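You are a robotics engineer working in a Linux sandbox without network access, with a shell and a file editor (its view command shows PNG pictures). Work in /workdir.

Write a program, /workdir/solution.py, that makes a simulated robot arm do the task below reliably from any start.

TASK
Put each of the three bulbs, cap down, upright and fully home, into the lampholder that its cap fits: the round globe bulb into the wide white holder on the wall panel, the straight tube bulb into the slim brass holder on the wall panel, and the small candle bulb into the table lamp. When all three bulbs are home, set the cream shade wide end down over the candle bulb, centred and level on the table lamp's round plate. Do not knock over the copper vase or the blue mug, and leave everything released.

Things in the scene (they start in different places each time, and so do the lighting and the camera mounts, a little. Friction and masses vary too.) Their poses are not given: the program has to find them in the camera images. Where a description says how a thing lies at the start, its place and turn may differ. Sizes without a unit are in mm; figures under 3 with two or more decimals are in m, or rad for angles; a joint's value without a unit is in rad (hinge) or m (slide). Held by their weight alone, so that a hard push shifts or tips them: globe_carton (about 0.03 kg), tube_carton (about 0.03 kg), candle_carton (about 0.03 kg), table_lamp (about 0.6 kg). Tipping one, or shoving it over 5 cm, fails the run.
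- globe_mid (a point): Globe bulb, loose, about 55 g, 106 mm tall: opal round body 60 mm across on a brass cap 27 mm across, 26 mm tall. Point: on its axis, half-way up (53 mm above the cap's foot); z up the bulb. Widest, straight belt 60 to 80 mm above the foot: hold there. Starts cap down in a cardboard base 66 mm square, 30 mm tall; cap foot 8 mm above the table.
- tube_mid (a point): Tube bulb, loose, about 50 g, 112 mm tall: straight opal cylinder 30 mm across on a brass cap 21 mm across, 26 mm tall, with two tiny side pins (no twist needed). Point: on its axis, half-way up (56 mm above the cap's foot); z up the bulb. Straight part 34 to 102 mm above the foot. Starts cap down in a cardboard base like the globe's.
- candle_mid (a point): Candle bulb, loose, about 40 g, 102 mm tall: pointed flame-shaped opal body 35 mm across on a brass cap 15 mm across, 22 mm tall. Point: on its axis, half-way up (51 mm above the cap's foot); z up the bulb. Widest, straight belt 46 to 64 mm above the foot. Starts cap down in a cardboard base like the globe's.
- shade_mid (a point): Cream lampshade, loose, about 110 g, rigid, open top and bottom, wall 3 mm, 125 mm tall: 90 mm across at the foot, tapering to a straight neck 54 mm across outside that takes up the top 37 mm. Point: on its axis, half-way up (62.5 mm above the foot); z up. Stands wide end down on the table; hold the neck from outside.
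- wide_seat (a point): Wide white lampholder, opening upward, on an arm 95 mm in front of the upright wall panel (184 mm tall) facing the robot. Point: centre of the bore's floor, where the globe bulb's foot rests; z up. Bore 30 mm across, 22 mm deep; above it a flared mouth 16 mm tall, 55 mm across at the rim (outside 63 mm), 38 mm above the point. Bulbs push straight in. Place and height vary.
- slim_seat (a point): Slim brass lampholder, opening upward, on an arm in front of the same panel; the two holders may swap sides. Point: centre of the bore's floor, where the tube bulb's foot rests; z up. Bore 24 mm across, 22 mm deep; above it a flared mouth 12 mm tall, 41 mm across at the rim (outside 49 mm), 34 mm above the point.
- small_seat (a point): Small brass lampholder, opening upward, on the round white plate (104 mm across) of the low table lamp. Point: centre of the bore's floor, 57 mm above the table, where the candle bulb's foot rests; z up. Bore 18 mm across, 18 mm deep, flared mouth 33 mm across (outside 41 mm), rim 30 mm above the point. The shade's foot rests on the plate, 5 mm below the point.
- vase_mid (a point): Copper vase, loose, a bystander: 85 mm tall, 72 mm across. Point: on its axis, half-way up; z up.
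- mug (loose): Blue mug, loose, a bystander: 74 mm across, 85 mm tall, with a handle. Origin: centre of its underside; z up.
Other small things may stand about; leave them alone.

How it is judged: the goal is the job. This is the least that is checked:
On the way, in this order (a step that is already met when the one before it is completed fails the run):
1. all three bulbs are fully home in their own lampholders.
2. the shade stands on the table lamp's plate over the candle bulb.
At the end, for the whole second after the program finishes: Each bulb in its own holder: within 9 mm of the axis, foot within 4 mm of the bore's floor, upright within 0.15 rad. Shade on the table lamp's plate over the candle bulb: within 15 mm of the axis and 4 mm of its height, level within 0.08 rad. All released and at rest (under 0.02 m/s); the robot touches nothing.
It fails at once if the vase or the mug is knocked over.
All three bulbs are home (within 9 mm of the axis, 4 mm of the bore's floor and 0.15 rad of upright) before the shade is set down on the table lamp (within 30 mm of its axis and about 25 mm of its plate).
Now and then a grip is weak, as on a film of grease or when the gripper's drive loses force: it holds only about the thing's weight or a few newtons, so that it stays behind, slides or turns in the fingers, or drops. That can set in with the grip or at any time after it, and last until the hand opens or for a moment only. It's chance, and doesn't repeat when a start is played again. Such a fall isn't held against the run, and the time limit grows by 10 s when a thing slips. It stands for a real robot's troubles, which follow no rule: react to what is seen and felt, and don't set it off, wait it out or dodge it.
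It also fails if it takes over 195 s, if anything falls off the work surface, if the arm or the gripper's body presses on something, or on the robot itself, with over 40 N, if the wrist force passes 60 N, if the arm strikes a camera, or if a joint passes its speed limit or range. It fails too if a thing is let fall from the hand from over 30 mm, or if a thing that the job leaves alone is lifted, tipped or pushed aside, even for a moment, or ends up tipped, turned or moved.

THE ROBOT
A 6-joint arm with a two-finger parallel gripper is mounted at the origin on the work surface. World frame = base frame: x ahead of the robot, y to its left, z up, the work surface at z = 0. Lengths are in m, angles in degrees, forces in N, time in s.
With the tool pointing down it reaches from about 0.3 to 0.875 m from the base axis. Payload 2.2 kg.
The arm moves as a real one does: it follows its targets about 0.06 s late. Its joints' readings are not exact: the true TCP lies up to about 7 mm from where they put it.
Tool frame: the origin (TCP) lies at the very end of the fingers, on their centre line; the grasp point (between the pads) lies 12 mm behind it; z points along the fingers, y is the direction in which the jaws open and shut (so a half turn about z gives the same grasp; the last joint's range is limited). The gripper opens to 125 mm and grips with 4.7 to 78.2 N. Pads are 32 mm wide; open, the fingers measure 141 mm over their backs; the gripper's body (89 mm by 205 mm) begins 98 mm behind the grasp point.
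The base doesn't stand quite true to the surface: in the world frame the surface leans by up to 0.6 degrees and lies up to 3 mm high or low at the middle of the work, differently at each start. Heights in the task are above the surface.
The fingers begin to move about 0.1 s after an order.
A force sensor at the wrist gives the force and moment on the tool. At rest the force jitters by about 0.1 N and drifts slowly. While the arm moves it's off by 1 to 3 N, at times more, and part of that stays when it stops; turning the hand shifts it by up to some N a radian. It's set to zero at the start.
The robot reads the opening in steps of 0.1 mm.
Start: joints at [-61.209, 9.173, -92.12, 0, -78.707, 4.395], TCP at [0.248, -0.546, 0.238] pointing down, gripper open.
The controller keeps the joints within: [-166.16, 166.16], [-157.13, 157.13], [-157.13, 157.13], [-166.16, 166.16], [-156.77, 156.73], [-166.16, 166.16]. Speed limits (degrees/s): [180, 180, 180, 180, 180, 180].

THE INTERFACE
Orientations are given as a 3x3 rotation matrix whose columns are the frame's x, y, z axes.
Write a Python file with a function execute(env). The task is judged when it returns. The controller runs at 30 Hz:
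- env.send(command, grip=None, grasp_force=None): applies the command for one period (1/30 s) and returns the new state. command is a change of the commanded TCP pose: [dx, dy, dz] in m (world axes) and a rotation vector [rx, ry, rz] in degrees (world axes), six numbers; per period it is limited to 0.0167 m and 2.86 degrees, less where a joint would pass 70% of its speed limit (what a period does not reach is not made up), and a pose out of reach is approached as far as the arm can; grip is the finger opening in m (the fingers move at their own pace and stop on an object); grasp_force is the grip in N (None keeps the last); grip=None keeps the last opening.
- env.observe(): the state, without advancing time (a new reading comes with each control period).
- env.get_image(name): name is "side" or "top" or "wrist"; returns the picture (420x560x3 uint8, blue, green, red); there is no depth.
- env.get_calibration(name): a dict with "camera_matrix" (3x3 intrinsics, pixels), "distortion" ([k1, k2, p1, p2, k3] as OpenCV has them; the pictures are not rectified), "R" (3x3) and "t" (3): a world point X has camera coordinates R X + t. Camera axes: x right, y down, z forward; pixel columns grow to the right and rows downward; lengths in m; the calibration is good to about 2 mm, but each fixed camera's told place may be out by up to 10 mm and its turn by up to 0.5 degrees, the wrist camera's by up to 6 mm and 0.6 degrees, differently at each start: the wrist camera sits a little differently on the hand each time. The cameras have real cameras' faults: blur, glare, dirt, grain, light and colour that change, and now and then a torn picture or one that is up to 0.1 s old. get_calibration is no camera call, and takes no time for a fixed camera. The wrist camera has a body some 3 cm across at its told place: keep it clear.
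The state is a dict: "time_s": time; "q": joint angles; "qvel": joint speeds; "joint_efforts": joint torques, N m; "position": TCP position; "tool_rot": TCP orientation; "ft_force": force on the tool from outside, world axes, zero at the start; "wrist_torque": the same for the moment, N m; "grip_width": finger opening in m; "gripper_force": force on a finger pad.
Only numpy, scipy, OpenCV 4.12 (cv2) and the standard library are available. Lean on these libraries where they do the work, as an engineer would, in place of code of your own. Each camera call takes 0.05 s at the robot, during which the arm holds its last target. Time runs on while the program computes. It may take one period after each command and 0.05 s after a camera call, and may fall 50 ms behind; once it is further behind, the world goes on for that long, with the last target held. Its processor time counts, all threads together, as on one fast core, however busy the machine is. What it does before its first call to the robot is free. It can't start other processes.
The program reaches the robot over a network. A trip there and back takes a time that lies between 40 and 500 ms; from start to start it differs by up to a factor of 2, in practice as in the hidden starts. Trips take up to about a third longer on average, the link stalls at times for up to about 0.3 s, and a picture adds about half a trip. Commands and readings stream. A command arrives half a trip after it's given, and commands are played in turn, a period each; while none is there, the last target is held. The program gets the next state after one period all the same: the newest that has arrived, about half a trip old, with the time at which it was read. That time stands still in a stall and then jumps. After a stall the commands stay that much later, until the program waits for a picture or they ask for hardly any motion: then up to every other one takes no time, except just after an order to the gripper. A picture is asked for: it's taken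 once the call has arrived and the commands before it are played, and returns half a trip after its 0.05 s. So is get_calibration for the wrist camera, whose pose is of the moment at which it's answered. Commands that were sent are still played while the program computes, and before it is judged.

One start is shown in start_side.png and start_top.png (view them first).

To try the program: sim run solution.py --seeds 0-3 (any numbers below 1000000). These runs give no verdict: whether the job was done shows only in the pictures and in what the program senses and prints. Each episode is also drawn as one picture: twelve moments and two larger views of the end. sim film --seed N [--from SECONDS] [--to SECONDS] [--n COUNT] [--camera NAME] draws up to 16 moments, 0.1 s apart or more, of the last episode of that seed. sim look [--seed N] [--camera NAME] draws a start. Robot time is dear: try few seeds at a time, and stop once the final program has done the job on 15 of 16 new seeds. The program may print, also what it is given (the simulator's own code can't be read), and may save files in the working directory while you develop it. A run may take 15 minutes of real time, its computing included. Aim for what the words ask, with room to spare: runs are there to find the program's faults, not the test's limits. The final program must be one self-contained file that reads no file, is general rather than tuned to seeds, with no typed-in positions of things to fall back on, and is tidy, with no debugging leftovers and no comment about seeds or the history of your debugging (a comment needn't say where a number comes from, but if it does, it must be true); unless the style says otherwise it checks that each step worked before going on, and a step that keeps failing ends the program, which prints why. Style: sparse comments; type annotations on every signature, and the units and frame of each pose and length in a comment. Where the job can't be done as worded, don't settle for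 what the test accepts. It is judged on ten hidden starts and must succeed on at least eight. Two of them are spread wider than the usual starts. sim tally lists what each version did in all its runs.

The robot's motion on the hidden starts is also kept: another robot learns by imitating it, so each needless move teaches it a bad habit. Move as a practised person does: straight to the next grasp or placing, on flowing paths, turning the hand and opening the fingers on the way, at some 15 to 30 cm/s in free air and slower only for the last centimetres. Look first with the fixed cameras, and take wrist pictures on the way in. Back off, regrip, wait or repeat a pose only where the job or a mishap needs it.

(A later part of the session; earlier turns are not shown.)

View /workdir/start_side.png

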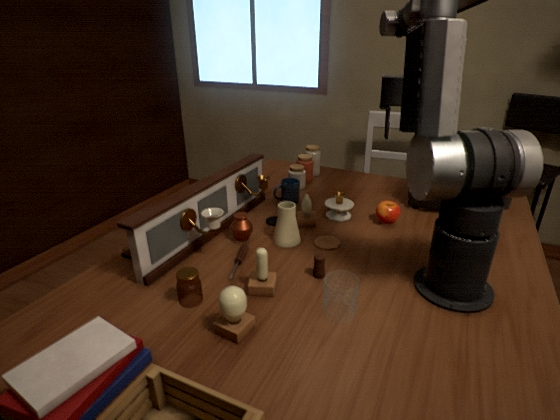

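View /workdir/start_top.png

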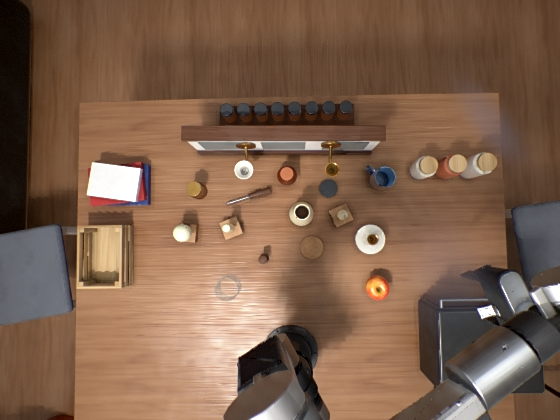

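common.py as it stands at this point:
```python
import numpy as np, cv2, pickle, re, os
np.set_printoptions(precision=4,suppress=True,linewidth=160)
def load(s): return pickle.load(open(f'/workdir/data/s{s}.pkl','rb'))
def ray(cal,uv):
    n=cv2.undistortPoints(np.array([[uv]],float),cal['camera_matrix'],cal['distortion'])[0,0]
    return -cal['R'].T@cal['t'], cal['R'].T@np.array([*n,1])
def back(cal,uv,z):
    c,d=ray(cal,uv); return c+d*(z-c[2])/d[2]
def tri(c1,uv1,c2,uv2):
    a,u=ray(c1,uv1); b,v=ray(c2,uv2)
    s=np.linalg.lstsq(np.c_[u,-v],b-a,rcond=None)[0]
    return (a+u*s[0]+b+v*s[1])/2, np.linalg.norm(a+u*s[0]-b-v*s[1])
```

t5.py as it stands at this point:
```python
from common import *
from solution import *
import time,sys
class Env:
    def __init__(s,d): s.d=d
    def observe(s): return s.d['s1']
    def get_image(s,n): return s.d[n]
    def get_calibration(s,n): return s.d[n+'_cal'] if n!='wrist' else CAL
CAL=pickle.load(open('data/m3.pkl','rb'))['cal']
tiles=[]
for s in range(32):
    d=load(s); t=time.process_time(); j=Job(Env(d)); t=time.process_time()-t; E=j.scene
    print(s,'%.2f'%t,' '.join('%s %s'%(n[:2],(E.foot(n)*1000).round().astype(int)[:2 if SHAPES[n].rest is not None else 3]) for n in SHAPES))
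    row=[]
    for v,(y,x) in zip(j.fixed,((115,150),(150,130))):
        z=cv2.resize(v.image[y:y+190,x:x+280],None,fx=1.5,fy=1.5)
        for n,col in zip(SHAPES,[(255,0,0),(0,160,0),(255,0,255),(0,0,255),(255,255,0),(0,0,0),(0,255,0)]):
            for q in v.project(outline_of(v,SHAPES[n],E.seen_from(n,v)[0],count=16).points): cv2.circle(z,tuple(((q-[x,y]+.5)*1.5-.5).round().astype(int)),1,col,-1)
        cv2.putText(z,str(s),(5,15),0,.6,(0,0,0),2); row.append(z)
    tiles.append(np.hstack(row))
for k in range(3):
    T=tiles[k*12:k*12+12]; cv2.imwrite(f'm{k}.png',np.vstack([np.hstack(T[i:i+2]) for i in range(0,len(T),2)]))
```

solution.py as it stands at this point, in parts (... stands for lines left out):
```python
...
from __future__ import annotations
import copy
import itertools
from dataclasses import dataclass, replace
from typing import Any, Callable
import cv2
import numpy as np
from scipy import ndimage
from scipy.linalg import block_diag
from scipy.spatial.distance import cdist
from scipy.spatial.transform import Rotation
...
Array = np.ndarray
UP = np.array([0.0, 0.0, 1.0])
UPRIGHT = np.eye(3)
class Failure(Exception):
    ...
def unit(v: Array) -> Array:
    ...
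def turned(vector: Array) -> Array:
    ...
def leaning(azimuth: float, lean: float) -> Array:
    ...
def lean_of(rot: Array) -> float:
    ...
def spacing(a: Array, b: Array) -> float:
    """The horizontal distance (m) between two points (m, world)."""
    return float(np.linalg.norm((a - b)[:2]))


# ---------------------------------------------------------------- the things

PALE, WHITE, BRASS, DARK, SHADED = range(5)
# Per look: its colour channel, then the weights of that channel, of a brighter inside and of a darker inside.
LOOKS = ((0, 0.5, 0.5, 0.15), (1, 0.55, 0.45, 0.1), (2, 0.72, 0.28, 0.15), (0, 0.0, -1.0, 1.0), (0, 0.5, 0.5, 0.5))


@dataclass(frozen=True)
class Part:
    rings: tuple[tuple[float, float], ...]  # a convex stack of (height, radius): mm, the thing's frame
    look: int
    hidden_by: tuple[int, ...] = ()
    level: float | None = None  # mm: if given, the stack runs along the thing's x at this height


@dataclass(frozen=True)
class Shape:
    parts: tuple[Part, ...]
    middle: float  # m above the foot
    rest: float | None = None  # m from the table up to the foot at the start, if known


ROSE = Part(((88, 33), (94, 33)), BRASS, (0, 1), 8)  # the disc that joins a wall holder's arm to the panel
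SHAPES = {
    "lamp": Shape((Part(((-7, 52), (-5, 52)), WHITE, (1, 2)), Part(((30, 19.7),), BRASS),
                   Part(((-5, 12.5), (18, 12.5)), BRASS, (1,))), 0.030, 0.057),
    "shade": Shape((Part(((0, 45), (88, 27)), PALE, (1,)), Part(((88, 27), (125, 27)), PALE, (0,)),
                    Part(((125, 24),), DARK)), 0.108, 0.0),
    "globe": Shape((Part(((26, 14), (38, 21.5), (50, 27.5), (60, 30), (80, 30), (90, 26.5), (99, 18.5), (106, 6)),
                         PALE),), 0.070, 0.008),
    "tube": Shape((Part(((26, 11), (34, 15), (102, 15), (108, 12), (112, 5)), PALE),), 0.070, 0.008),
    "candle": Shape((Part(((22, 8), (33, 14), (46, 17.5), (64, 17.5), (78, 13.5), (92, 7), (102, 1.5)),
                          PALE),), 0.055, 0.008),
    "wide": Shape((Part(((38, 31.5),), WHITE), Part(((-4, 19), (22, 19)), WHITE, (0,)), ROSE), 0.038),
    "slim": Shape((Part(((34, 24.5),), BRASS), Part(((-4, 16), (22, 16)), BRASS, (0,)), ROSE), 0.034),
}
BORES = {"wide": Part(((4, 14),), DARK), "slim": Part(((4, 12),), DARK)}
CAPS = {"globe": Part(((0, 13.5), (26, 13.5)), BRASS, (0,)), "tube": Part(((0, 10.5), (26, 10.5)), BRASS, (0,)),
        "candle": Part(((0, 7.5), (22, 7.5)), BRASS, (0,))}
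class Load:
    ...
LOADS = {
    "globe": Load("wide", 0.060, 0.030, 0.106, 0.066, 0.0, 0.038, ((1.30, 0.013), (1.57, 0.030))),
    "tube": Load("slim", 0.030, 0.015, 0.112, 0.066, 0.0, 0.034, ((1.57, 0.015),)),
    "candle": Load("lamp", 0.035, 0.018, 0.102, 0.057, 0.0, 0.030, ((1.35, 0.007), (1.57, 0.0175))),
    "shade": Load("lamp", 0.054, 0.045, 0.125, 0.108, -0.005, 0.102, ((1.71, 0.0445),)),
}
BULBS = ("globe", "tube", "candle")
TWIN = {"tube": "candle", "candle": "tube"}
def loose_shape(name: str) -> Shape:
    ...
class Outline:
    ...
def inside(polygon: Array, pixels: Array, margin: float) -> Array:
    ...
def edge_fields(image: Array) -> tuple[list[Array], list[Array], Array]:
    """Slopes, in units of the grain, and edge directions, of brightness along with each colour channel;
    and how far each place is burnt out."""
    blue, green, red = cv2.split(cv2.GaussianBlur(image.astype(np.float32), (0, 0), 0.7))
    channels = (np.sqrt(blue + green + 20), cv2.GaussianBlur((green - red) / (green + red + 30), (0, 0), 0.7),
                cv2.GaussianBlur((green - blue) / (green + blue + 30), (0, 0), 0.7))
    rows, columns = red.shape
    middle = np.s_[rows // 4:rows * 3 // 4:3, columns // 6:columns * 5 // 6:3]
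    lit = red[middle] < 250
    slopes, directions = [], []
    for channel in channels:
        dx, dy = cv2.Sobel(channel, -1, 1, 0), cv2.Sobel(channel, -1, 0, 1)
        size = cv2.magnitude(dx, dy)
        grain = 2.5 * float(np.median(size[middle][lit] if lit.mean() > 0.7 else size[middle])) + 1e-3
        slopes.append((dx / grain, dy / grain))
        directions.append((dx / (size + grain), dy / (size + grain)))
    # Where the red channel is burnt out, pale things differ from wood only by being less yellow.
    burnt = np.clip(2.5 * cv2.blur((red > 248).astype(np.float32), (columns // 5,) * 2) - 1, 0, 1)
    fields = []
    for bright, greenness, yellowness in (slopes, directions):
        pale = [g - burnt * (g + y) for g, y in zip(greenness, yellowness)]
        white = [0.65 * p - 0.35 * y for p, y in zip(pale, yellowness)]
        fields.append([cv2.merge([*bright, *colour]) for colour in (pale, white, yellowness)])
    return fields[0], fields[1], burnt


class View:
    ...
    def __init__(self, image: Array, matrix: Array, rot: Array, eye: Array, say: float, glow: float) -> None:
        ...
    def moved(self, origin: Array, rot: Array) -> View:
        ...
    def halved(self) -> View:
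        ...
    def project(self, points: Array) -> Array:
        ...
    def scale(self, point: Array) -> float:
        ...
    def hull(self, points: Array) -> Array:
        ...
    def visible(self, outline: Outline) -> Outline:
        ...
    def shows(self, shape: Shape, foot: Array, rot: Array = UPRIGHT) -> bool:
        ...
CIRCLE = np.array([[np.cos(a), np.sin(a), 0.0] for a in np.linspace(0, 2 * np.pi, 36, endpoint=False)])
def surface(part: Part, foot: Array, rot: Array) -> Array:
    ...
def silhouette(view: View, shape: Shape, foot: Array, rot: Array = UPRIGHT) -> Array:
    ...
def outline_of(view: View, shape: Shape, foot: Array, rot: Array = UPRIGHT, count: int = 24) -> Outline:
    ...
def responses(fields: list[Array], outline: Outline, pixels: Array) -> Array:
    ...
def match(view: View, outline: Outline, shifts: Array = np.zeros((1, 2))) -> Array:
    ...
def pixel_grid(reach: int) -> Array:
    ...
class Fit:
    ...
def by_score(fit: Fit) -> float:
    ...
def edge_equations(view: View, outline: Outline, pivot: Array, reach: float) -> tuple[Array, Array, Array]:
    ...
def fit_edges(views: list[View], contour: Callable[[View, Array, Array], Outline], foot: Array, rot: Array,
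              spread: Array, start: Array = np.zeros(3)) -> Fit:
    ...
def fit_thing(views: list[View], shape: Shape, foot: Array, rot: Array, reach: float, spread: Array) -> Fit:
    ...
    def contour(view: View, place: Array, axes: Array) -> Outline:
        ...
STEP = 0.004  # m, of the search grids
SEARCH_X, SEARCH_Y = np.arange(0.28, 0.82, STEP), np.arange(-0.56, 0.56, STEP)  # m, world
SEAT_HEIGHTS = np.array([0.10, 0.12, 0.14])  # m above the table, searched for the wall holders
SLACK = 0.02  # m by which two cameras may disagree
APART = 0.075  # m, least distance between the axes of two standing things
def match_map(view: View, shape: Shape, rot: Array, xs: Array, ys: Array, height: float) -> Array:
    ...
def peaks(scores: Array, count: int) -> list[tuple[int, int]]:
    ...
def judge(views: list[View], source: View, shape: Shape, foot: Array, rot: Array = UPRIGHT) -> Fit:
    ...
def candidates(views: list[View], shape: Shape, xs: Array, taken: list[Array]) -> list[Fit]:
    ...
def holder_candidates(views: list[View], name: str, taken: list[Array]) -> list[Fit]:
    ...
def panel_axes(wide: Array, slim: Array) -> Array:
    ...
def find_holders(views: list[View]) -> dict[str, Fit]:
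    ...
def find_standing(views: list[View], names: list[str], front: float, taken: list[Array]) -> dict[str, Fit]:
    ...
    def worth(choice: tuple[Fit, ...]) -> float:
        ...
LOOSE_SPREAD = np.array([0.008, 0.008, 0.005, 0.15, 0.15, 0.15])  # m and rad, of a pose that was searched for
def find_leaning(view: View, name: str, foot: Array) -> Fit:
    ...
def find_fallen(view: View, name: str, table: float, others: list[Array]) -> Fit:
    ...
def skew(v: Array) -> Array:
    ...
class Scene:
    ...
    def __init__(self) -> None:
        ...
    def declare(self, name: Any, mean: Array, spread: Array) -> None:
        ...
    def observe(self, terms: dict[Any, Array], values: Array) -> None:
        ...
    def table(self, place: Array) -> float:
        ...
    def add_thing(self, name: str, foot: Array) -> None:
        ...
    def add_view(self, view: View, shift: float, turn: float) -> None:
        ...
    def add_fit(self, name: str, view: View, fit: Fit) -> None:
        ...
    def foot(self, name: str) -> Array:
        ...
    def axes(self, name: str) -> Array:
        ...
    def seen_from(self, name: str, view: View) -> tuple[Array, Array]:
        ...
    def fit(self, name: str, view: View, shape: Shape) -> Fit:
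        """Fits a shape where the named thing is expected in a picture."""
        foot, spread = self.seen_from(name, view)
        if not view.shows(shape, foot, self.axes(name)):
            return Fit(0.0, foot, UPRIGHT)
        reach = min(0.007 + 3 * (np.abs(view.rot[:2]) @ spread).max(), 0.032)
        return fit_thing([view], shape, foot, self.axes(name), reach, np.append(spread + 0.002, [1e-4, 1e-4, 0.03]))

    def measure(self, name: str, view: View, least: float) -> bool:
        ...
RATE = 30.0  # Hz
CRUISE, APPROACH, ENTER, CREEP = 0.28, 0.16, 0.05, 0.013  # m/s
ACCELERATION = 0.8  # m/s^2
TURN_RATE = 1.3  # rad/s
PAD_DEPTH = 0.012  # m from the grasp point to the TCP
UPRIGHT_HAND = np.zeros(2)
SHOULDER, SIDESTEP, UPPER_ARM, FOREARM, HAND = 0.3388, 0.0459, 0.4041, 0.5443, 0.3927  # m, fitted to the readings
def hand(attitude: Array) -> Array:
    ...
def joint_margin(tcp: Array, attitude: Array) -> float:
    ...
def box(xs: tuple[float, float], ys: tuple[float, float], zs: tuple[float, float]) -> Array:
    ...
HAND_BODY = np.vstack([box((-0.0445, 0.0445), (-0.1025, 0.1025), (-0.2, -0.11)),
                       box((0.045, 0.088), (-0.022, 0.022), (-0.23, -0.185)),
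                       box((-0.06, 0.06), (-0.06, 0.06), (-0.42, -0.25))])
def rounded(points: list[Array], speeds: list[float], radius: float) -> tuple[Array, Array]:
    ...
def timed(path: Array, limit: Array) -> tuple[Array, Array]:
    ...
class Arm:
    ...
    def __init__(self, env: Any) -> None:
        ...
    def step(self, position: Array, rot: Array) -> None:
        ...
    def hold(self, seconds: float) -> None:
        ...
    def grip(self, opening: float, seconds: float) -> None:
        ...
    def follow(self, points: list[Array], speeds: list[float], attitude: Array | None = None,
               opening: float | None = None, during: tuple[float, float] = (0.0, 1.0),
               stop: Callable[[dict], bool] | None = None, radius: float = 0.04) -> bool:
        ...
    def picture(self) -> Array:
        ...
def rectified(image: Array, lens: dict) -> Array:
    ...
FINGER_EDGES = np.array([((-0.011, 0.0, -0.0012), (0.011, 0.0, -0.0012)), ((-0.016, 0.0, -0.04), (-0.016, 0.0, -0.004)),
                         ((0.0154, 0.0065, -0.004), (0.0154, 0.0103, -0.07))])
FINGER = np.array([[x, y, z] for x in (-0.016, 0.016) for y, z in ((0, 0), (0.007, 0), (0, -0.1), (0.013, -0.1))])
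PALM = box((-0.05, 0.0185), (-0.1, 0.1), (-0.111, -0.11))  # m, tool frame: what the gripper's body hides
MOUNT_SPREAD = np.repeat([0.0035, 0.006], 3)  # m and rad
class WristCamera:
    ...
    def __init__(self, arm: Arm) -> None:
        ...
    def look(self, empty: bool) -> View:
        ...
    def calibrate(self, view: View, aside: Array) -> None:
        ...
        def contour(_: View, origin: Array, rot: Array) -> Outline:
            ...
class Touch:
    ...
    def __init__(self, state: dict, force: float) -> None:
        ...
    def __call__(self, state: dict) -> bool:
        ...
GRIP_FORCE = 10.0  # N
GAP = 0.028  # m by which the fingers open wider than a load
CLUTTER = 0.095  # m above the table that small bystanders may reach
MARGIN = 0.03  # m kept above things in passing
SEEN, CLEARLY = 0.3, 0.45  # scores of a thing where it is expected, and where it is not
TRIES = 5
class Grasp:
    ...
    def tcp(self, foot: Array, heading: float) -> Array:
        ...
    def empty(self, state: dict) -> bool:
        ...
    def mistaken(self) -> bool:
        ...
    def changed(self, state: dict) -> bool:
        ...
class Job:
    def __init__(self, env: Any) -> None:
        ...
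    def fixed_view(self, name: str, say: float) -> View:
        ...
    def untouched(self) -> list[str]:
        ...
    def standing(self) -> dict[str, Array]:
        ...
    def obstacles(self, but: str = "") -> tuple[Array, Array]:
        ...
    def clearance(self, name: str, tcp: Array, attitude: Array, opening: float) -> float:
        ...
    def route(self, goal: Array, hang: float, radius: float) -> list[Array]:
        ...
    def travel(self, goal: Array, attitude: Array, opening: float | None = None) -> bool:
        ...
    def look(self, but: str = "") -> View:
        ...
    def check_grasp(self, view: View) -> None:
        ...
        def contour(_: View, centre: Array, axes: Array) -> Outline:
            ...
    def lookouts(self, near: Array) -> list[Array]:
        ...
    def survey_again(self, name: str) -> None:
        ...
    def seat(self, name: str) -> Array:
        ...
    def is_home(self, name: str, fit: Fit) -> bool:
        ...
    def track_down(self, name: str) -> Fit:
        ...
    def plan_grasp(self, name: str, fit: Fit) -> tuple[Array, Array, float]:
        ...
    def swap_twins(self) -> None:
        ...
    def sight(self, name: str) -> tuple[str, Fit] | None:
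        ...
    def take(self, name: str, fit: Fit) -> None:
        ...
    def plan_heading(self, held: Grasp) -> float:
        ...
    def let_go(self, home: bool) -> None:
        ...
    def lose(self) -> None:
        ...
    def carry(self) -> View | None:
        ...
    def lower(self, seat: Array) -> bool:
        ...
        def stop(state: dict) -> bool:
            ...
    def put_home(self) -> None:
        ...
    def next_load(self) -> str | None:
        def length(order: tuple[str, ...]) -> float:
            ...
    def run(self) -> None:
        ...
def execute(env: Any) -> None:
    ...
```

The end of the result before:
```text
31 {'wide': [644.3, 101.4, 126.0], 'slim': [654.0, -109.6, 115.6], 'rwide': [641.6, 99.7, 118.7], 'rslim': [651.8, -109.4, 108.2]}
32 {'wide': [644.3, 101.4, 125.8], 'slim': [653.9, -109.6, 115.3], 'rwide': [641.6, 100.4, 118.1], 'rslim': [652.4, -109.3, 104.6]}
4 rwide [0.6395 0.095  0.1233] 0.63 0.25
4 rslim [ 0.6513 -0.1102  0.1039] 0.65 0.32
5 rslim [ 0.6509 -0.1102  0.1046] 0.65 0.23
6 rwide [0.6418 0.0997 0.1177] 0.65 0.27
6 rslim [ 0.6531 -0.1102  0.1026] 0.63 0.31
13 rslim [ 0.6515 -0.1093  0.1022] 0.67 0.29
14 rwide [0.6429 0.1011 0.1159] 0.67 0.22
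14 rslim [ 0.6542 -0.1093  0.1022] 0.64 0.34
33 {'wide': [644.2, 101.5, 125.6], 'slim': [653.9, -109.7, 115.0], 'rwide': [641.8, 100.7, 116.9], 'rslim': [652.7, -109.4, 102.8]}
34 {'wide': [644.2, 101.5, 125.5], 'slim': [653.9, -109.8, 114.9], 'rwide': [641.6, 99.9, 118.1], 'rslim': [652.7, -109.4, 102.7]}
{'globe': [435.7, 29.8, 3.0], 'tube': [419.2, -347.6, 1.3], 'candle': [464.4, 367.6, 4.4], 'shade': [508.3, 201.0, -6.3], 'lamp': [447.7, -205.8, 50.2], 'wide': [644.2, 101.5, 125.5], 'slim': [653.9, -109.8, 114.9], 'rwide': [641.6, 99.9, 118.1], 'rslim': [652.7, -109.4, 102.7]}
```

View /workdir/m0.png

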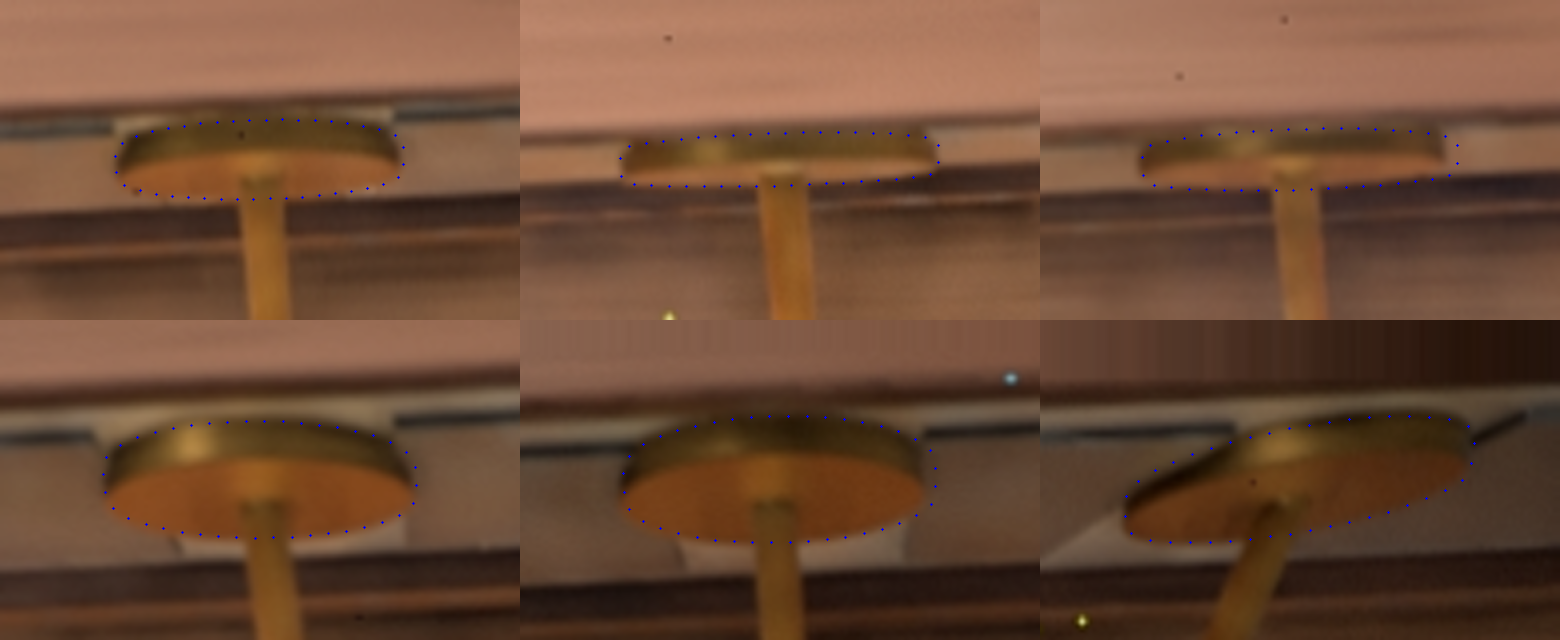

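```bash
cd /workdir; sed -i 's/ROSE = Part(((88, 33), (94, 33)), BRASS, (0, 1), 8)/ROSE = Part(((86, 32), (94, 32)), BRASS, (0, 1), 1)/' solution.py
cat > t8.py <<'E'
from common import *
import solution as S
from solution import *
import time,sys
def replay(s,verbose=True):
    L=pickle.load(open(f'old/s{s}.pkl','rb'))
    class Env:
        k=0; st=L['cal']['wrist'][1]
        def observe(e): return e.st
        def get_image(e,n):
            p=L['pics'][e.k]; e.k+=1
            if n=='wrist': e.st=p[2]
            return p[1]
        def get_calibration(e,n): return L['cal'][n][0]
        def send(e,*a): return e.st
    j=Job(Env()); N=L['notes']; T=[n[3].split()[1] for n in N if n[3].startswith('target')]
    aims=[n[4] for n in N if n[3]=='aim']; seats=[n[4][0] for n in N if n[3]=='seat']; con=[n[4] for n in N if n[3]=='contact']
    for k in range(4):
        name,holder=T[2*k:2*k+2]; t=time.process_time()
        v=j.look(name); f=j.scene.fit(name,v,SHAPES[name]); tw=j.scene.fit(name,v,SHAPES[TWIN[name]]).score if name in TWIN else 0
        j.scene.add_fit(name,v,f); foot=j.scene.seen_from(name,v)[0]; t=time.process_time()-t
        j.held=Grasp(name,np.array([0,0,LOADS[name].grasp-.012]),0,True); t1=time.process_time()
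        sc=[]; fe=S.fit_edges
        S.fit_edges=lambda *a:(r:=fe(*a),sc.append(round(r.score,2)))[0]
        v=j.camera.look(False); j.check_grasp(v); S.fit_edges=fe; j.arm.env.k-=1; t1=time.process_time()-t1
        h=j.held; v=j.look(holder); g=j.scene.fit(holder,v,SHAPES[holder])
        if name!='shade' and g.score>.3: j.scene.add_fit(holder,v,g)
        seat,sd=j.scene.seen_from(holder,v)
        truth=seats[k][2]+con[k][1][2]-(aims[k][2]-foot[2])
        print(s,'%-6s'%name,'%.2f tw %.2f'%(f.score,tw),((foot-aims[k])*1000).round(1),'| held',sc,(h.foot*1000).round(1),round(np.degrees(h.tilt),1),'| %.2f'%g.score,((seat-seats[k])*1000).round(1),'contact %.1f sd %.1f'%((truth-seat[2])*1000,sd[2]*1000),'t %.2f %.2f'%(t,t1))
        j.held=None; j.home[name]=seat
if __name__=='__main__':
    for s in range(4): replay(s)
E
python3 t8.py; python3 t5.py | cut -c1-150
```

```text
0 candle 0.39 tw 0.27 [ -1.4 -15.9   0.8] | held [0.13, 0.19, 0.23, 0.18, 0.13, 0.14] [ 0.  0. 45.] 0.0 | 0.56 [-2.   0.9  2.4] contact -3.5 sd 0.9 t 0.27 0.28
0 globe  0.58 tw 0.00 [0.2 0.1 0.4] | held [0.17, 0.22, 0.22, 0.24, 0.25, 0.22] [ 0.  0. 54.] 0.0 | 0.72 [-0.7 -0.  -2.1] contact 2.4 sd 0.8 t 0.06 0.29
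0 tube   0.46 tw 0.16 [0.1 0.1 0.1] | held [0.29, 0.26, 0.0, 0.34, 0.26, 0.28] [ 0.  0. 54.] 0.0 | 0.48 [ 5.2 -3.3  0.6] contact 13.0 sd 1.4 t 0.04 0.32
0 shade  0.56 tw 0.00 [ 0.1 -0.   0.5] | held [0.23, 0.22, 0.29, 0.22, 0.22, 0.21] [ 0.  0. 96.] 0.0 | 0.58 [-0.1 -0.2  0.5] contact -7.7 sd 1.7 t 0.04 0.37
1 globe  0.71 tw 0.00 [-0.1  0.  -0.3] | held [0.34, 0.3, 0.36, 0.42, 0.31, 0.3] [ 0.  0. 54.] 0.0 | 0.75 [-0.8  0.6 -5.6] contact 3.2 sd 0.8 t 0.05 0.11
1 tube   0.55 tw 0.46 [-0.3 -0.1 -0.9] | held [0.5, 0.5, 0.57, 0.55, 0.52, 0.51] [ 0.  0. 54.] 0.0 | 0.66 [-0.   0.2 -2.9] contact 2.7 sd 1.1 t 0.05 0.12
1 candle 0.57 tw 0.32 [0.  0.  0.1] | held [0.59, 0.63, 0.62, 0.64, 0.65, 0.64] [ 0.  0. 45.] 0.0 | 0.73 [0.2 0.1 0.1] contact 0.1 sd 0.9 t 0.05 0.31
1 shade  0.79 tw 0.00 [-0. -0.  0.] | held [0.6, 0.59, 0.63, 0.72, 0.59, 0.59] [ 0.  0. 96.] 0.0 | 0.62 [ 1.2 -0.  -0.6] contact -9.2 sd 1.6 t 0.05 0.37
2 tube   0.72 tw 0.57 [0.4 0.  1.1] | held [0.0, 0.2, 0.0, 0.14, 0.2, 0.0] [ 0.  0. 54.] 0.0 | 0.63 [ -0.6  -1.2 -12.7] contact 6.3 sd 1.2 t 0.06 0.11
2 candle 0.73 tw 0.50 [0.1 0.  0.2] | held [0.65] [ 0.  0. 45.] 0.0 | 0.55 [-0.1 -0.3 -1.3] contact -0.3 sd 0.9 t 0.06 0.04
2 globe  0.80 tw 0.00 [-0.1 -0.  -0.3] | held [0.73] [ 0.  0. 54.] 0.0 | 0.69 [-0.3  0.6 -4.6] contact 3.9 sd 0.9 t 0.05 0.04
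2 shade  0.76 tw 0.00 [ 0. -0.  0.] | held [0.61] [ 0.  0. 96.] 0.0 | 0.74 [-0.9 -2.3 -1.3] contact -4.6 sd 1.8 t 0.05 0.12
3 tube   0.77 tw 0.61 [ 0.3 -0.1  1. ] | held [0.4, 0.5, 0.51, 0.47, 0.51, 0.51] [ 0.  0. 54.] 0.0 | 0.67 [ -0.8   1.1 -10.6] contact 4.7 sd 1.2 t 0.08 0.12
3 candle 0.76 tw 0.42 [0.  0.1 0.1] | held [0.71] [ 0.  0. 45.] 0.0 | 0.84 [-0.1 -0.5 -1.2] contact 1.2 sd 0.8 t 0.07 0.04
3 globe  0.80 tw 0.00 [-0.1  0.  -0.3] | held [0.7] [ 0.  0. 54.] 0.0 | 0.77 [-0.2  0.2 -5.5] contact 3.2 sd 0.8 t 0.06 0.05
3 shade  0.73 tw 0.00 [-0.   0.  -0.1] | held [0.54, 0.39, 0.54, 0.53, 0.53, 0.54] [ 0.  0. 96.] 0.0 | 0.00 [-0.3 -0.9 -0.8] contact -4.1 sd 1.6 t 0.05 0.33
0 1.28 la [543 391] sh [ 479 -183] gl [500 213] tu [472  56] ca [ 467 -315] wi [657 132 120] sl [ 669 -129  108]
1 1.46 la [473 159] sh [ 425 -218] gl [ 474 -371] tu [514  29] ca [407 403] wi [ 668 -144  122] sl [670  98 123]
2 1.22 la [ 418 -397] sh [496 369] gl [ 538 -191] tu [450 123] ca [473 -48] wi [677  71 134] sl [ 686 -195  106]
3 1.36 la [ 454 -218] sh [522 190] gl [447  19] tu [ 424 -363] ca [480 362] wi [655  91 133] sl [ 663 -127  120]
4 1.28 la [503 367] sh [ 509 -387] gl [ 416 -147] tu [411 142] ca [427 -27] wi [630 146 121] sl [ 630 -142  101]
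5 1.12 la [469  56] sh [441 175] gl [477 389] tu [ 450 -178] ca [ 470 -312] wi [664  94 119] sl [ 660 -198  114]
6 1.14 la [ 454 -390] sh [478 -60] gl [451 305] tu [ 547 -200] ca [484 187] wi [675 -92 117] sl [683 128 126]
7 1.28 la [ 415 -204] sh [544 321] gl [ 484 -366] tu [479  40] ca [407 195] wi [676 103 118] sl [ 668 -103  115]
8 1.26 la [ 435 -176] sh [460 -39] gl [435 297] tu [ 419 -392] ca [507 179] wi [ 611 -121  126] sl [598 187 117]
9 1.48 la [428 365] sh [483 237] gl [ 508 -335] tu [ 466 -183] ca [461 -18] wi [ 658 -181  112] sl [643  89 121]
10 1.37 la [ 438 -140] sh [397 390] gl [486  23] tu [472 164] ca [ 487 -365] wi [ 637 -193  129] sl [649 105 115]
11 1.43 la [ 428 -390] sh [430 209] gl [ 588 -317] tu [ 374 -291] ca [460 345] wi [630  82 121] sl [ 641 -108  132]
12 1.22 la [425 361] sh [ 465 -146] gl [ 404 -356] tu [402 184] ca [438  34] wi [639  85 117] sl [ 644 -141  123]
13 0.98 la [ 474 -292] sh [478  56] gl [421 334] tu [ 491 -174] ca [454 170] wi [645 -86 126] sl [650 212 103]
14 0.97 la [ 430 -163] sh [470 170] gl [477  -1] tu [450 298] ca [ 472 -312] wi [651  96 114] sl [ 646 -163  119]
15 0.97 la [ 483 -186] sh [513 133] gl [ 442 -360] tu [426 354] ca [440  23] wi [ 617 -147  115] sl [629 138 113]
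16 1.04 la [ 476 -173] sh [421  59] gl [ 435 -412] tu [504 333] ca [429 184] wi [ 656 -218  127] sl [653  51 130]
17 0.98 la [386 200] sh [ 475 -188] gl [ 489 -378] tu [462 293] ca [494  17] wi [627 128 124] sl [622 -99 101]
18 1.08 la [422 -29] sh [ 407 -355] gl [498 212] tu [436 325] ca [ 435 -165] wi [635  89 109] sl [ 642 -118  105]
19 1.08 la [ 474 -166] sh [490 -18] gl [435 324] tu [ 453 -371] ca [508 186] wi [662  45 135] sl [ 674 -184  111]
20 0.97 la [431 293] sh [ 445 -149] gl [ 444 -353] tu [457 133] ca [512  -1] wi [616 153 123] sl [ 608 -122  118]
21 1.00 la [398 391] sh [488 -98] gl [448  45] tu [470 212] ca [ 459 -298] wi [672  98 107] sl [ 661 -128  128]
22 1.02 la [ 442 -120] sh [421  19] gl [ 494 -319] tu [419 140] ca [494 335] wi [ 666 -149  119] sl [681  99 112]
23 1.02 la [ 498 -345] sh [472 136] gl [510  -7] tu [ 453 -158] ca [494 283] wi [677 141 119] sl [ 682 -124  115]
24 1.09 la [463   9] sh [389 382] gl [452 177] tu [ 523 -116] ca [ 430 -325] wi [630 197 116] sl [622 -64 119]
25 1.19 la [ 469 -209] sh [409 295] gl [455 162] tu [446 -61] ca [ 444 -408] wi [ 661 -173  118] sl [674  60 118]
26 1.12 la [502 403] sh [518 -10] gl [ 468 -152] tu [ 467 -346] ca [454 159] wi [654 126 107] sl [ 655 -123  117]
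27 1.07 la [ 472 -382] sh [528 148] gl [478  15] tu [ 544 -163] ca [525 272] wi [664 -75 107] sl [667 178 111]
28 0.99 la [469 382] sh [ 493 -363] gl [ 464 -167] tu [490 189] ca [512  -7] wi [ 648 -134  134] sl [631 124 134]
29 0.99 la [485 225] sh [491 367] gl [ 465 -288] tu [ 430 -162] ca [442 -55] wi [621 -51 111] sl [628 153 114]
30 0.96 la [473 315] sh [ 414 -337] gl [471 171] tu [508 -18] ca [ 439 -176] wi [ 659 -116  133] sl [669 103 114]
31 0.92 la [458 156] sh [506 -34] gl [456 298] tu [ 518 -348] ca [ 451 -147] wi [601 193 112] sl [ 608 -114  132]
```

```bash
cd /workdir; cat > t9.py <<'E'
from common import *
import solution as S
from solution import *
import t8
out=[]
af=Scene.add_fit
def w(s,n,v,f):
    af(s,n,v,f)
    if n in BORES and v.say==2:
        p=v.project(outline_of(v,SHAPES[n],f.foot,f.rot,40).points); c=(p.max(0)+p.min(0))/2
        z=cv2.resize(cv2.getRectSubPix(v.image,(130,200),tuple(c)),None,fx=3,fy=3,interpolation=cv2.INTER_CUBIC)
        for q in p: cv2.circle(z,tuple(((q-c+[65,100])*3-.5).round().astype(int)),1,(255,0,0),-1)
        out.append(z)
Scene.add_fit=w
for s in range(4): t8.replay(s)
out+=[out[0]*0]*(-len(out)%4)
cv2.imwrite('m2.png',np.vstack([np.hstack(out[i:i+4]) for i in range(0,len(out),4)]))
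E
python3 t9.py >/dev/null; python3 -c "
import cv2
cv2.imwrite('m1.png',cv2.resize(cv2.imread('m0.png')[-285:,840:],None,fx=2,fy=2))"
```

View /workdir/m2.png

View /workdir/m1.png

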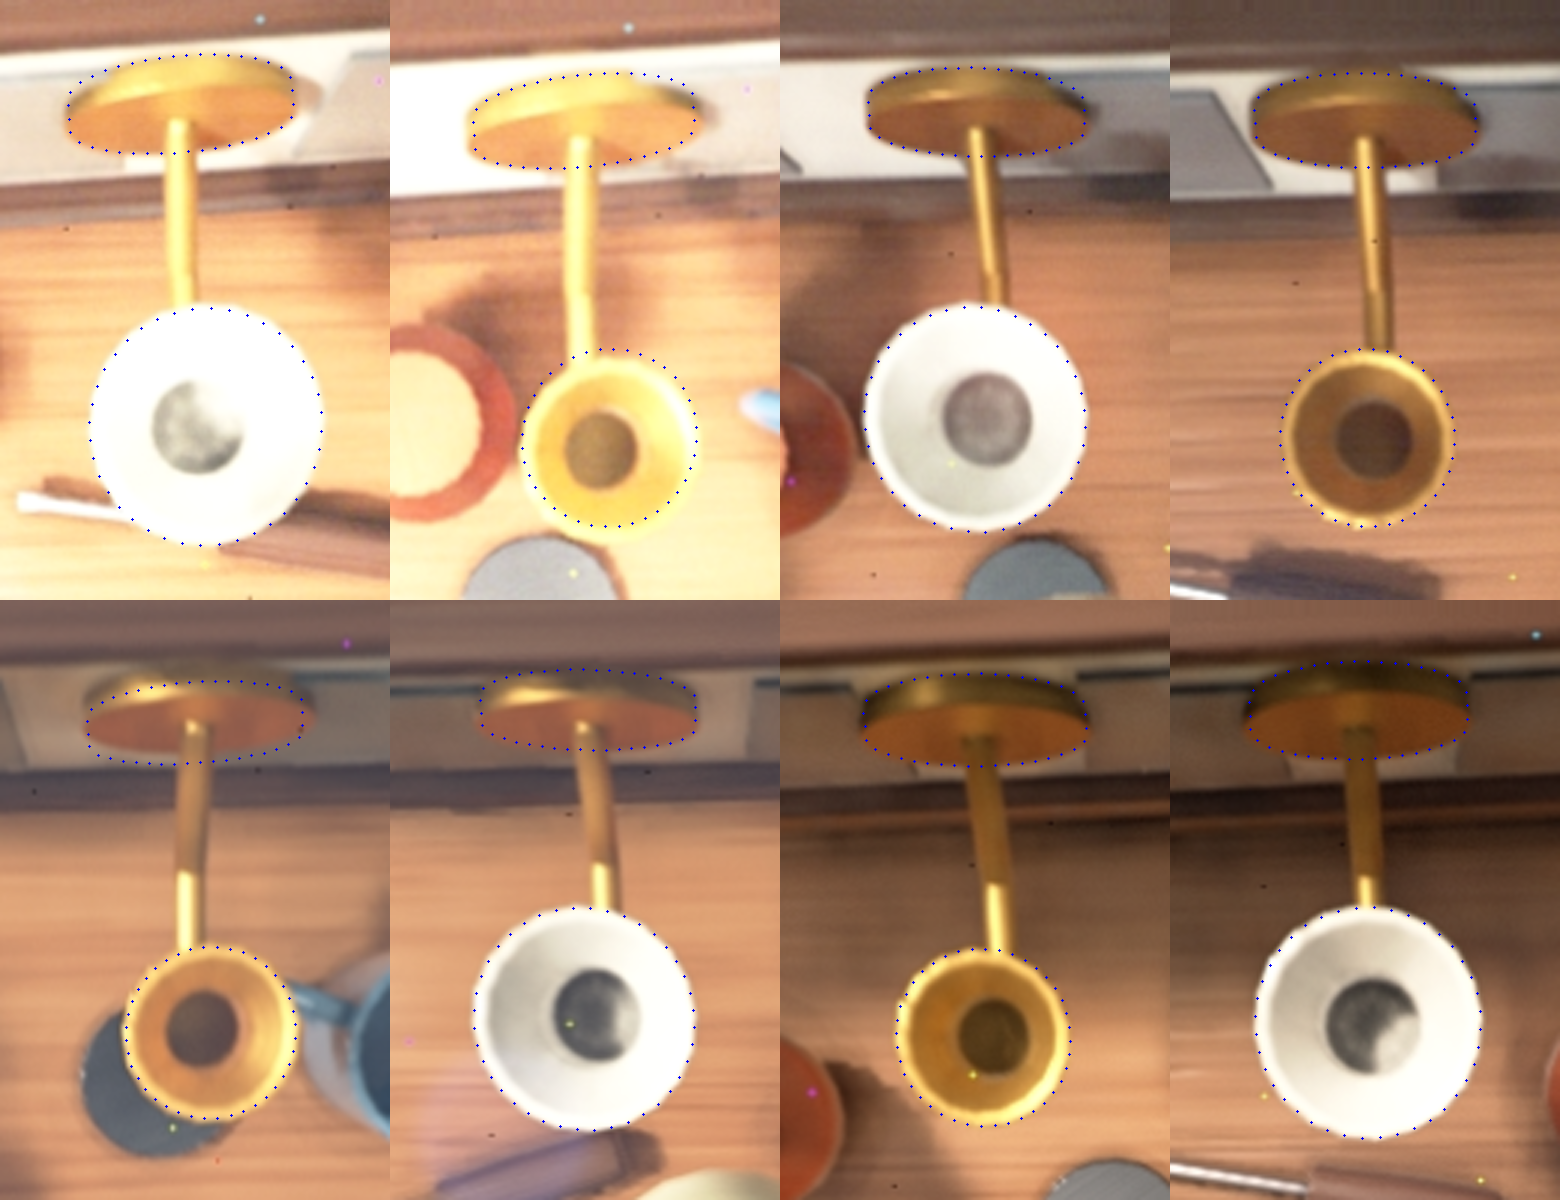

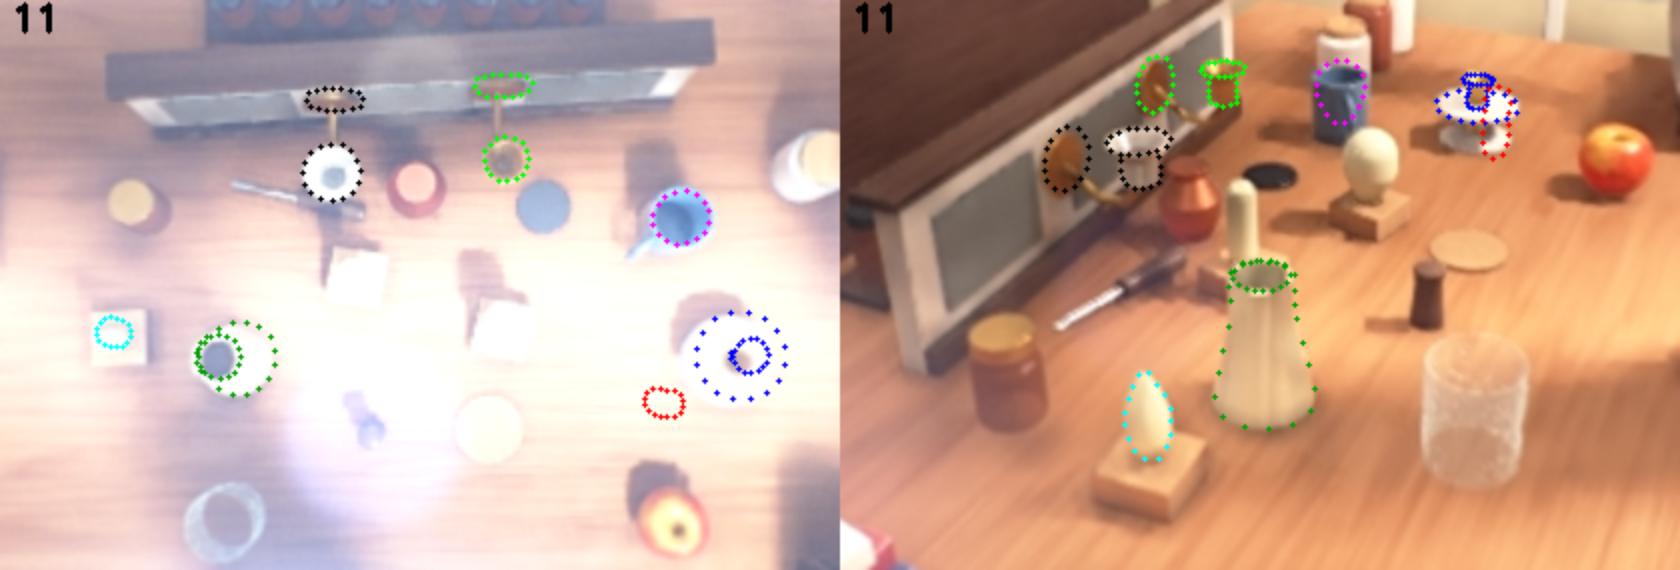

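```bash
cd /workdir; python3 - <<'E'
s=open('solution.py').read()
def rep(a,b,n=1):
    global s
    assert s.count(a)>=1,a
    s=s.replace(a,b)
rep('BRASS, (0, 1), 1)','BRASS, (0, 1), -2)')
rep('''    channels = (np.sqrt(blue + green + 20), cv2.GaussianBlur((green - red) / (green + red + 30), (0, 0), 0.7),
                cv2.GaussianBlur((green - blue) / (green + blue + 30), (0, 0), 0.7))
''','''    colours = ((green - np.maximum(red, blue - 10)) / (green + red + 30),
               np.maximum(green - blue, -15) / (green + blue + 30))
    channels = [np.sqrt(blue + green + 20)] + [cv2.GaussianBlur(colour, (0, 0), 0.7) for colour in colours]
''')
rep('''        return fit_thing([view], shape, foot, self.axes(name), reach, np.append(spread + 0.002, [1e-4, 1e-4, 0.03]))
''','''        spread, sight = np.append(spread + 0.002, [1e-4, 1e-4, 0.03]), unit(foot + shape.middle * UP - view.eye)
        depths = (0.0, -0.008, 0.008, -0.016, 0.016) if name in BORES and view.scale(foot) < 0.0015 else (0.0,)
        return max((fit_thing([view], shape, foot + depth * sight, self.axes(name), reach, spread) for depth in depths),
                   key=by_score)
''')
rep('''    "shade": Shape((Part(((0, 45), (88, 27)), PALE, (1,)), Part(((88, 27), (125, 27)), PALE, (0,)),
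                    Part(((125, 24),), DARK))''','''    "shade": Shape((Part(((0, 44.4), (88, 26.5)), PALE, (1,)), Part(((88, 26.5), (125, 26.5)), PALE, (0,)),
                    Part(((125, 23.5),), DARK))''')
open('solution.py','w').write(s)
E
python3 t8.py; python3 t5.py | cut -c1-150 | sed -n '3p;5p;7p;10p;12p;14p;20p;26p;29p;31p'
cat > t10.py <<'E'
from common import *
from solution import *
import t8
V=[]; lk=Job.look
def w(s,*a):
    v=lk(s,*a); V.append((v,{n:s.scene.foot(n).copy() for n in SHAPES},s.held)); return v
Job.look=w
import io,contextlib
with contextlib.redirect_stdout(io.StringIO()):
    for s in range(4): t8.replay(s)
rng=np.random.default_rng(0); R={}
for v,F,h in V:
    if h: continue
    for _ in range(12):
        p=np.append(v.eye[:2]+rng.uniform([-.08,-.15],[.1,.15]),0)
        if min(spacing(p,f) for f in F.values())<.085: continue
        for n in ('globe','tube','candle','shade','lamp','slim','wide'):
            f=p+UP*(SHAPES[n].rest if SHAPES[n].rest is not None else .12)
            if v.shows(SHAPES[n],f): R.setdefault(n,[]).append(fit_thing([v],SHAPES[n],f,UPRIGHT,.03,np.array([.01,.01,.005,1e-4,1e-4,.03])).score)
for n,r in R.items(): print(n,len(r),np.percentile(r,[50,90,97,100]).round(2))
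E
python3 t10.py
```

```text
0 candle 0.40 tw 0.28 [  0.1 -16.    7.4] | held [0.13, 0.19, 0.23, 0.18, 0.13, 0.14] [ 0.  0. 45.] 0.0 | 0.56 [-2.   0.8  2.6] contact 2.8 sd 0.9 t 0.07 0.10
0 globe  0.58 tw 0.00 [0.5 0.2 1.4] | held [0.17, 0.22, 0.23, 0.24, 0.25, 0.21] [ 0.  0. 54.] 0.0 | 0.73 [-0.3  0.  -0.1] contact 1.5 sd 0.8 t 0.06 0.19
0 tube   0.46 tw 0.16 [0.7 0.1 2.2] | held [0.29, 0.26, 0.0, 0.34, 0.26, 0.28] [ 0.  0. 54.] 0.0 | 0.52 [ 0.4  2.4 16.9] contact -1.2 sd 1.2 t 0.04 0.36
0 shade  0.56 tw 0.00 [1.4 0.1 5.2] | held [0.23, 0.19, 0.22, 0.29, 0.22, 0.21] [ 0.  0. 96.] 0.0 | 0.59 [-0.  -0.8  1.2] contact -3.7 sd 1.7 t 0.08 0.36
1 globe  0.71 tw 0.00 [-0.1  0.  -0.3] | held [0.34, 0.3, 0.36, 0.42, 0.31, 0.3] [ 0.  0. 54.] 0.0 | 0.76 [-0.5  0.5 -3.7] contact 1.4 sd 0.8 t 0.04 0.08
1 tube   0.54 tw 0.46 [-0.2 -0.1 -0.6] | held [0.5, 0.5, 0.57, 0.55, 0.52, 0.51] [ 0.  0. 54.] 0.0 | 0.66 [ 0.   0.1 -0.1] contact 0.2 sd 1.1 t 0.05 0.08
1 candle 0.57 tw 0.32 [0.1 0.  0.2] | held [0.59, 0.63, 0.62, 0.64, 0.65, 0.64] [ 0.  0. 45.] 0.0 | 0.73 [0.2 0.1 0.1] contact 0.2 sd 0.9 t 0.04 0.08
1 shade  0.78 tw 0.00 [ 0.9 -0.1  3.6] | held [0.58, 0.73, 0.59, 0.73, 0.59, 0.59] [ 0.  0. 96.] 0.0 | 0.62 [ 1.3 -0.1 -0.1] contact -6.1 sd 1.6 t 0.04 0.14
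2 tube   0.72 tw 0.57 [ 0.5 -0.   1.4] | held [0.0, 0.2, 0.0, 0.15, 0.2, 0.0] [ 0.  0. 54.] 0.0 | 0.68 [-0.4 -0.7 -7.6] contact 1.5 sd 1.2 t 0.05 0.07
2 candle 0.73 tw 0.50 [ 0.2 -0.   0.9] | held [0.65] [ 0.  0. 45.] 0.0 | 0.56 [-0.1 -0.3 -1.3] contact 0.4 sd 0.9 t 0.05 0.03
2 globe  0.80 tw 0.00 [-0. -0. -0.] | held [0.73] [ 0.  0. 54.] 0.0 | 0.71 [-0.4  0.6 -4.3] contact 3.9 sd 1.0 t 0.04 0.04
2 shade  0.76 tw 0.00 [ 1.3 -0.   4.1] | held [0.62] [ 0.  0. 96.] 0.0 | 0.74 [-0.7 -2.1 -1.3] contact -0.5 sd 1.8 t 0.04 0.03
3 tube   0.77 tw 0.61 [ 0.3 -0.1  0.8] | held [0.4, 0.5, 0.52, 0.47, 0.51, 0.52] [ 0.  0. 54.] 0.0 | 0.68 [-0.6  0.8 -8.1] contact 2.0 sd 1.2 t 0.06 0.08
3 candle 0.75 tw 0.49 [0.4 0.  1.6] | held [0.71] [ 0.  0. 45.] 0.0 | 0.84 [-0.1 -0.5 -1.1] contact 2.7 sd 0.8 t 0.05 0.03
3 globe  0.80 tw 0.00 [ 0.1 -0.1  0.5] | held [0.7] [ 0.  0. 54.] 0.0 | 0.77 [-0.1  0.1 -3.3] contact 1.9 sd 0.8 t 0.05 0.03
3 shade  0.74 tw 0.00 [0.8 0.1 3.1] | held [0.52, 0.41, 0.39, 0.54, 0.54, 0.53] [ 0.  0. 96.] 0.0 | 0.00 [-0.1 -0.2 -0.5] contact -1.2 sd 1.6 t 0.04 0.66
2 1.10 la [ 417 -396] sh [495 370] gl [ 538 -191] tu [449 123] ca [472 -47] wi [676  71 134] sl [ 685 -194  107]
4 1.00 la [503 367] sh [ 508 -387] gl [ 416 -147] tu [411 142] ca [428 -27] wi [629 145 123] sl [ 629 -141  104]
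6 1.12 la [ 454 -389] sh [477 -60] gl [451 305] tu [ 547 -200] ca [484 187] wi [675 -92 117] sl [683 128 127]
9 0.99 la [429 365] sh [482 238] gl [ 508 -335] tu [ 465 -183] ca [461 -19] wi [ 658 -181  112] sl [643  89 121]
11 0.99 la [ 422 -379] sh [429 210] gl [ 463 -119] tu [ 369 -286] ca [455 349] wi [631  80 116] sl [ 639 -109  127]
13 0.99 la [ 474 -292] sh [477  57] gl [421 334] tu [ 491 -173] ca [454 170] wi [645 -86 126] sl [653 209 105]
19 0.98 la [ 473 -166] sh [490 -18] gl [434 323] tu [ 452 -370] ca [507 186] wi [661  45 136] sl [ 673 -183  112]
25 1.08 la [ 468 -208] sh [407 296] gl [454 162] tu [445 -60] ca [ 443 -407] wi [ 660 -172  117] sl [672  61 120]
28 1.09 la [469 381] sh [ 492 -362] gl [ 463 -166] tu [489 189] ca [511  -7] wi [ 647 -133  135] sl [631 125 136]
30 1.05 la [473 315] sh [ 413 -337] gl [471 171] tu [507 -18] ca [ 438 -175] wi [ 658 -115  134] sl [669 103 116]
globe 95 [0.12 0.25 0.39 0.65]
tube 98 [0.13 0.27 0.4  0.47]
candle 101 [0.14 0.28 0.36 0.55]
shade 89 [0.08 0.13 0.21 0.26]
lamp 101 [0.08 0.13 0.15 0.22]
slim 30 [0.09 0.17 0.19 0.2 ]
wide 30 [0.1  0.16 0.18 0.22]
```

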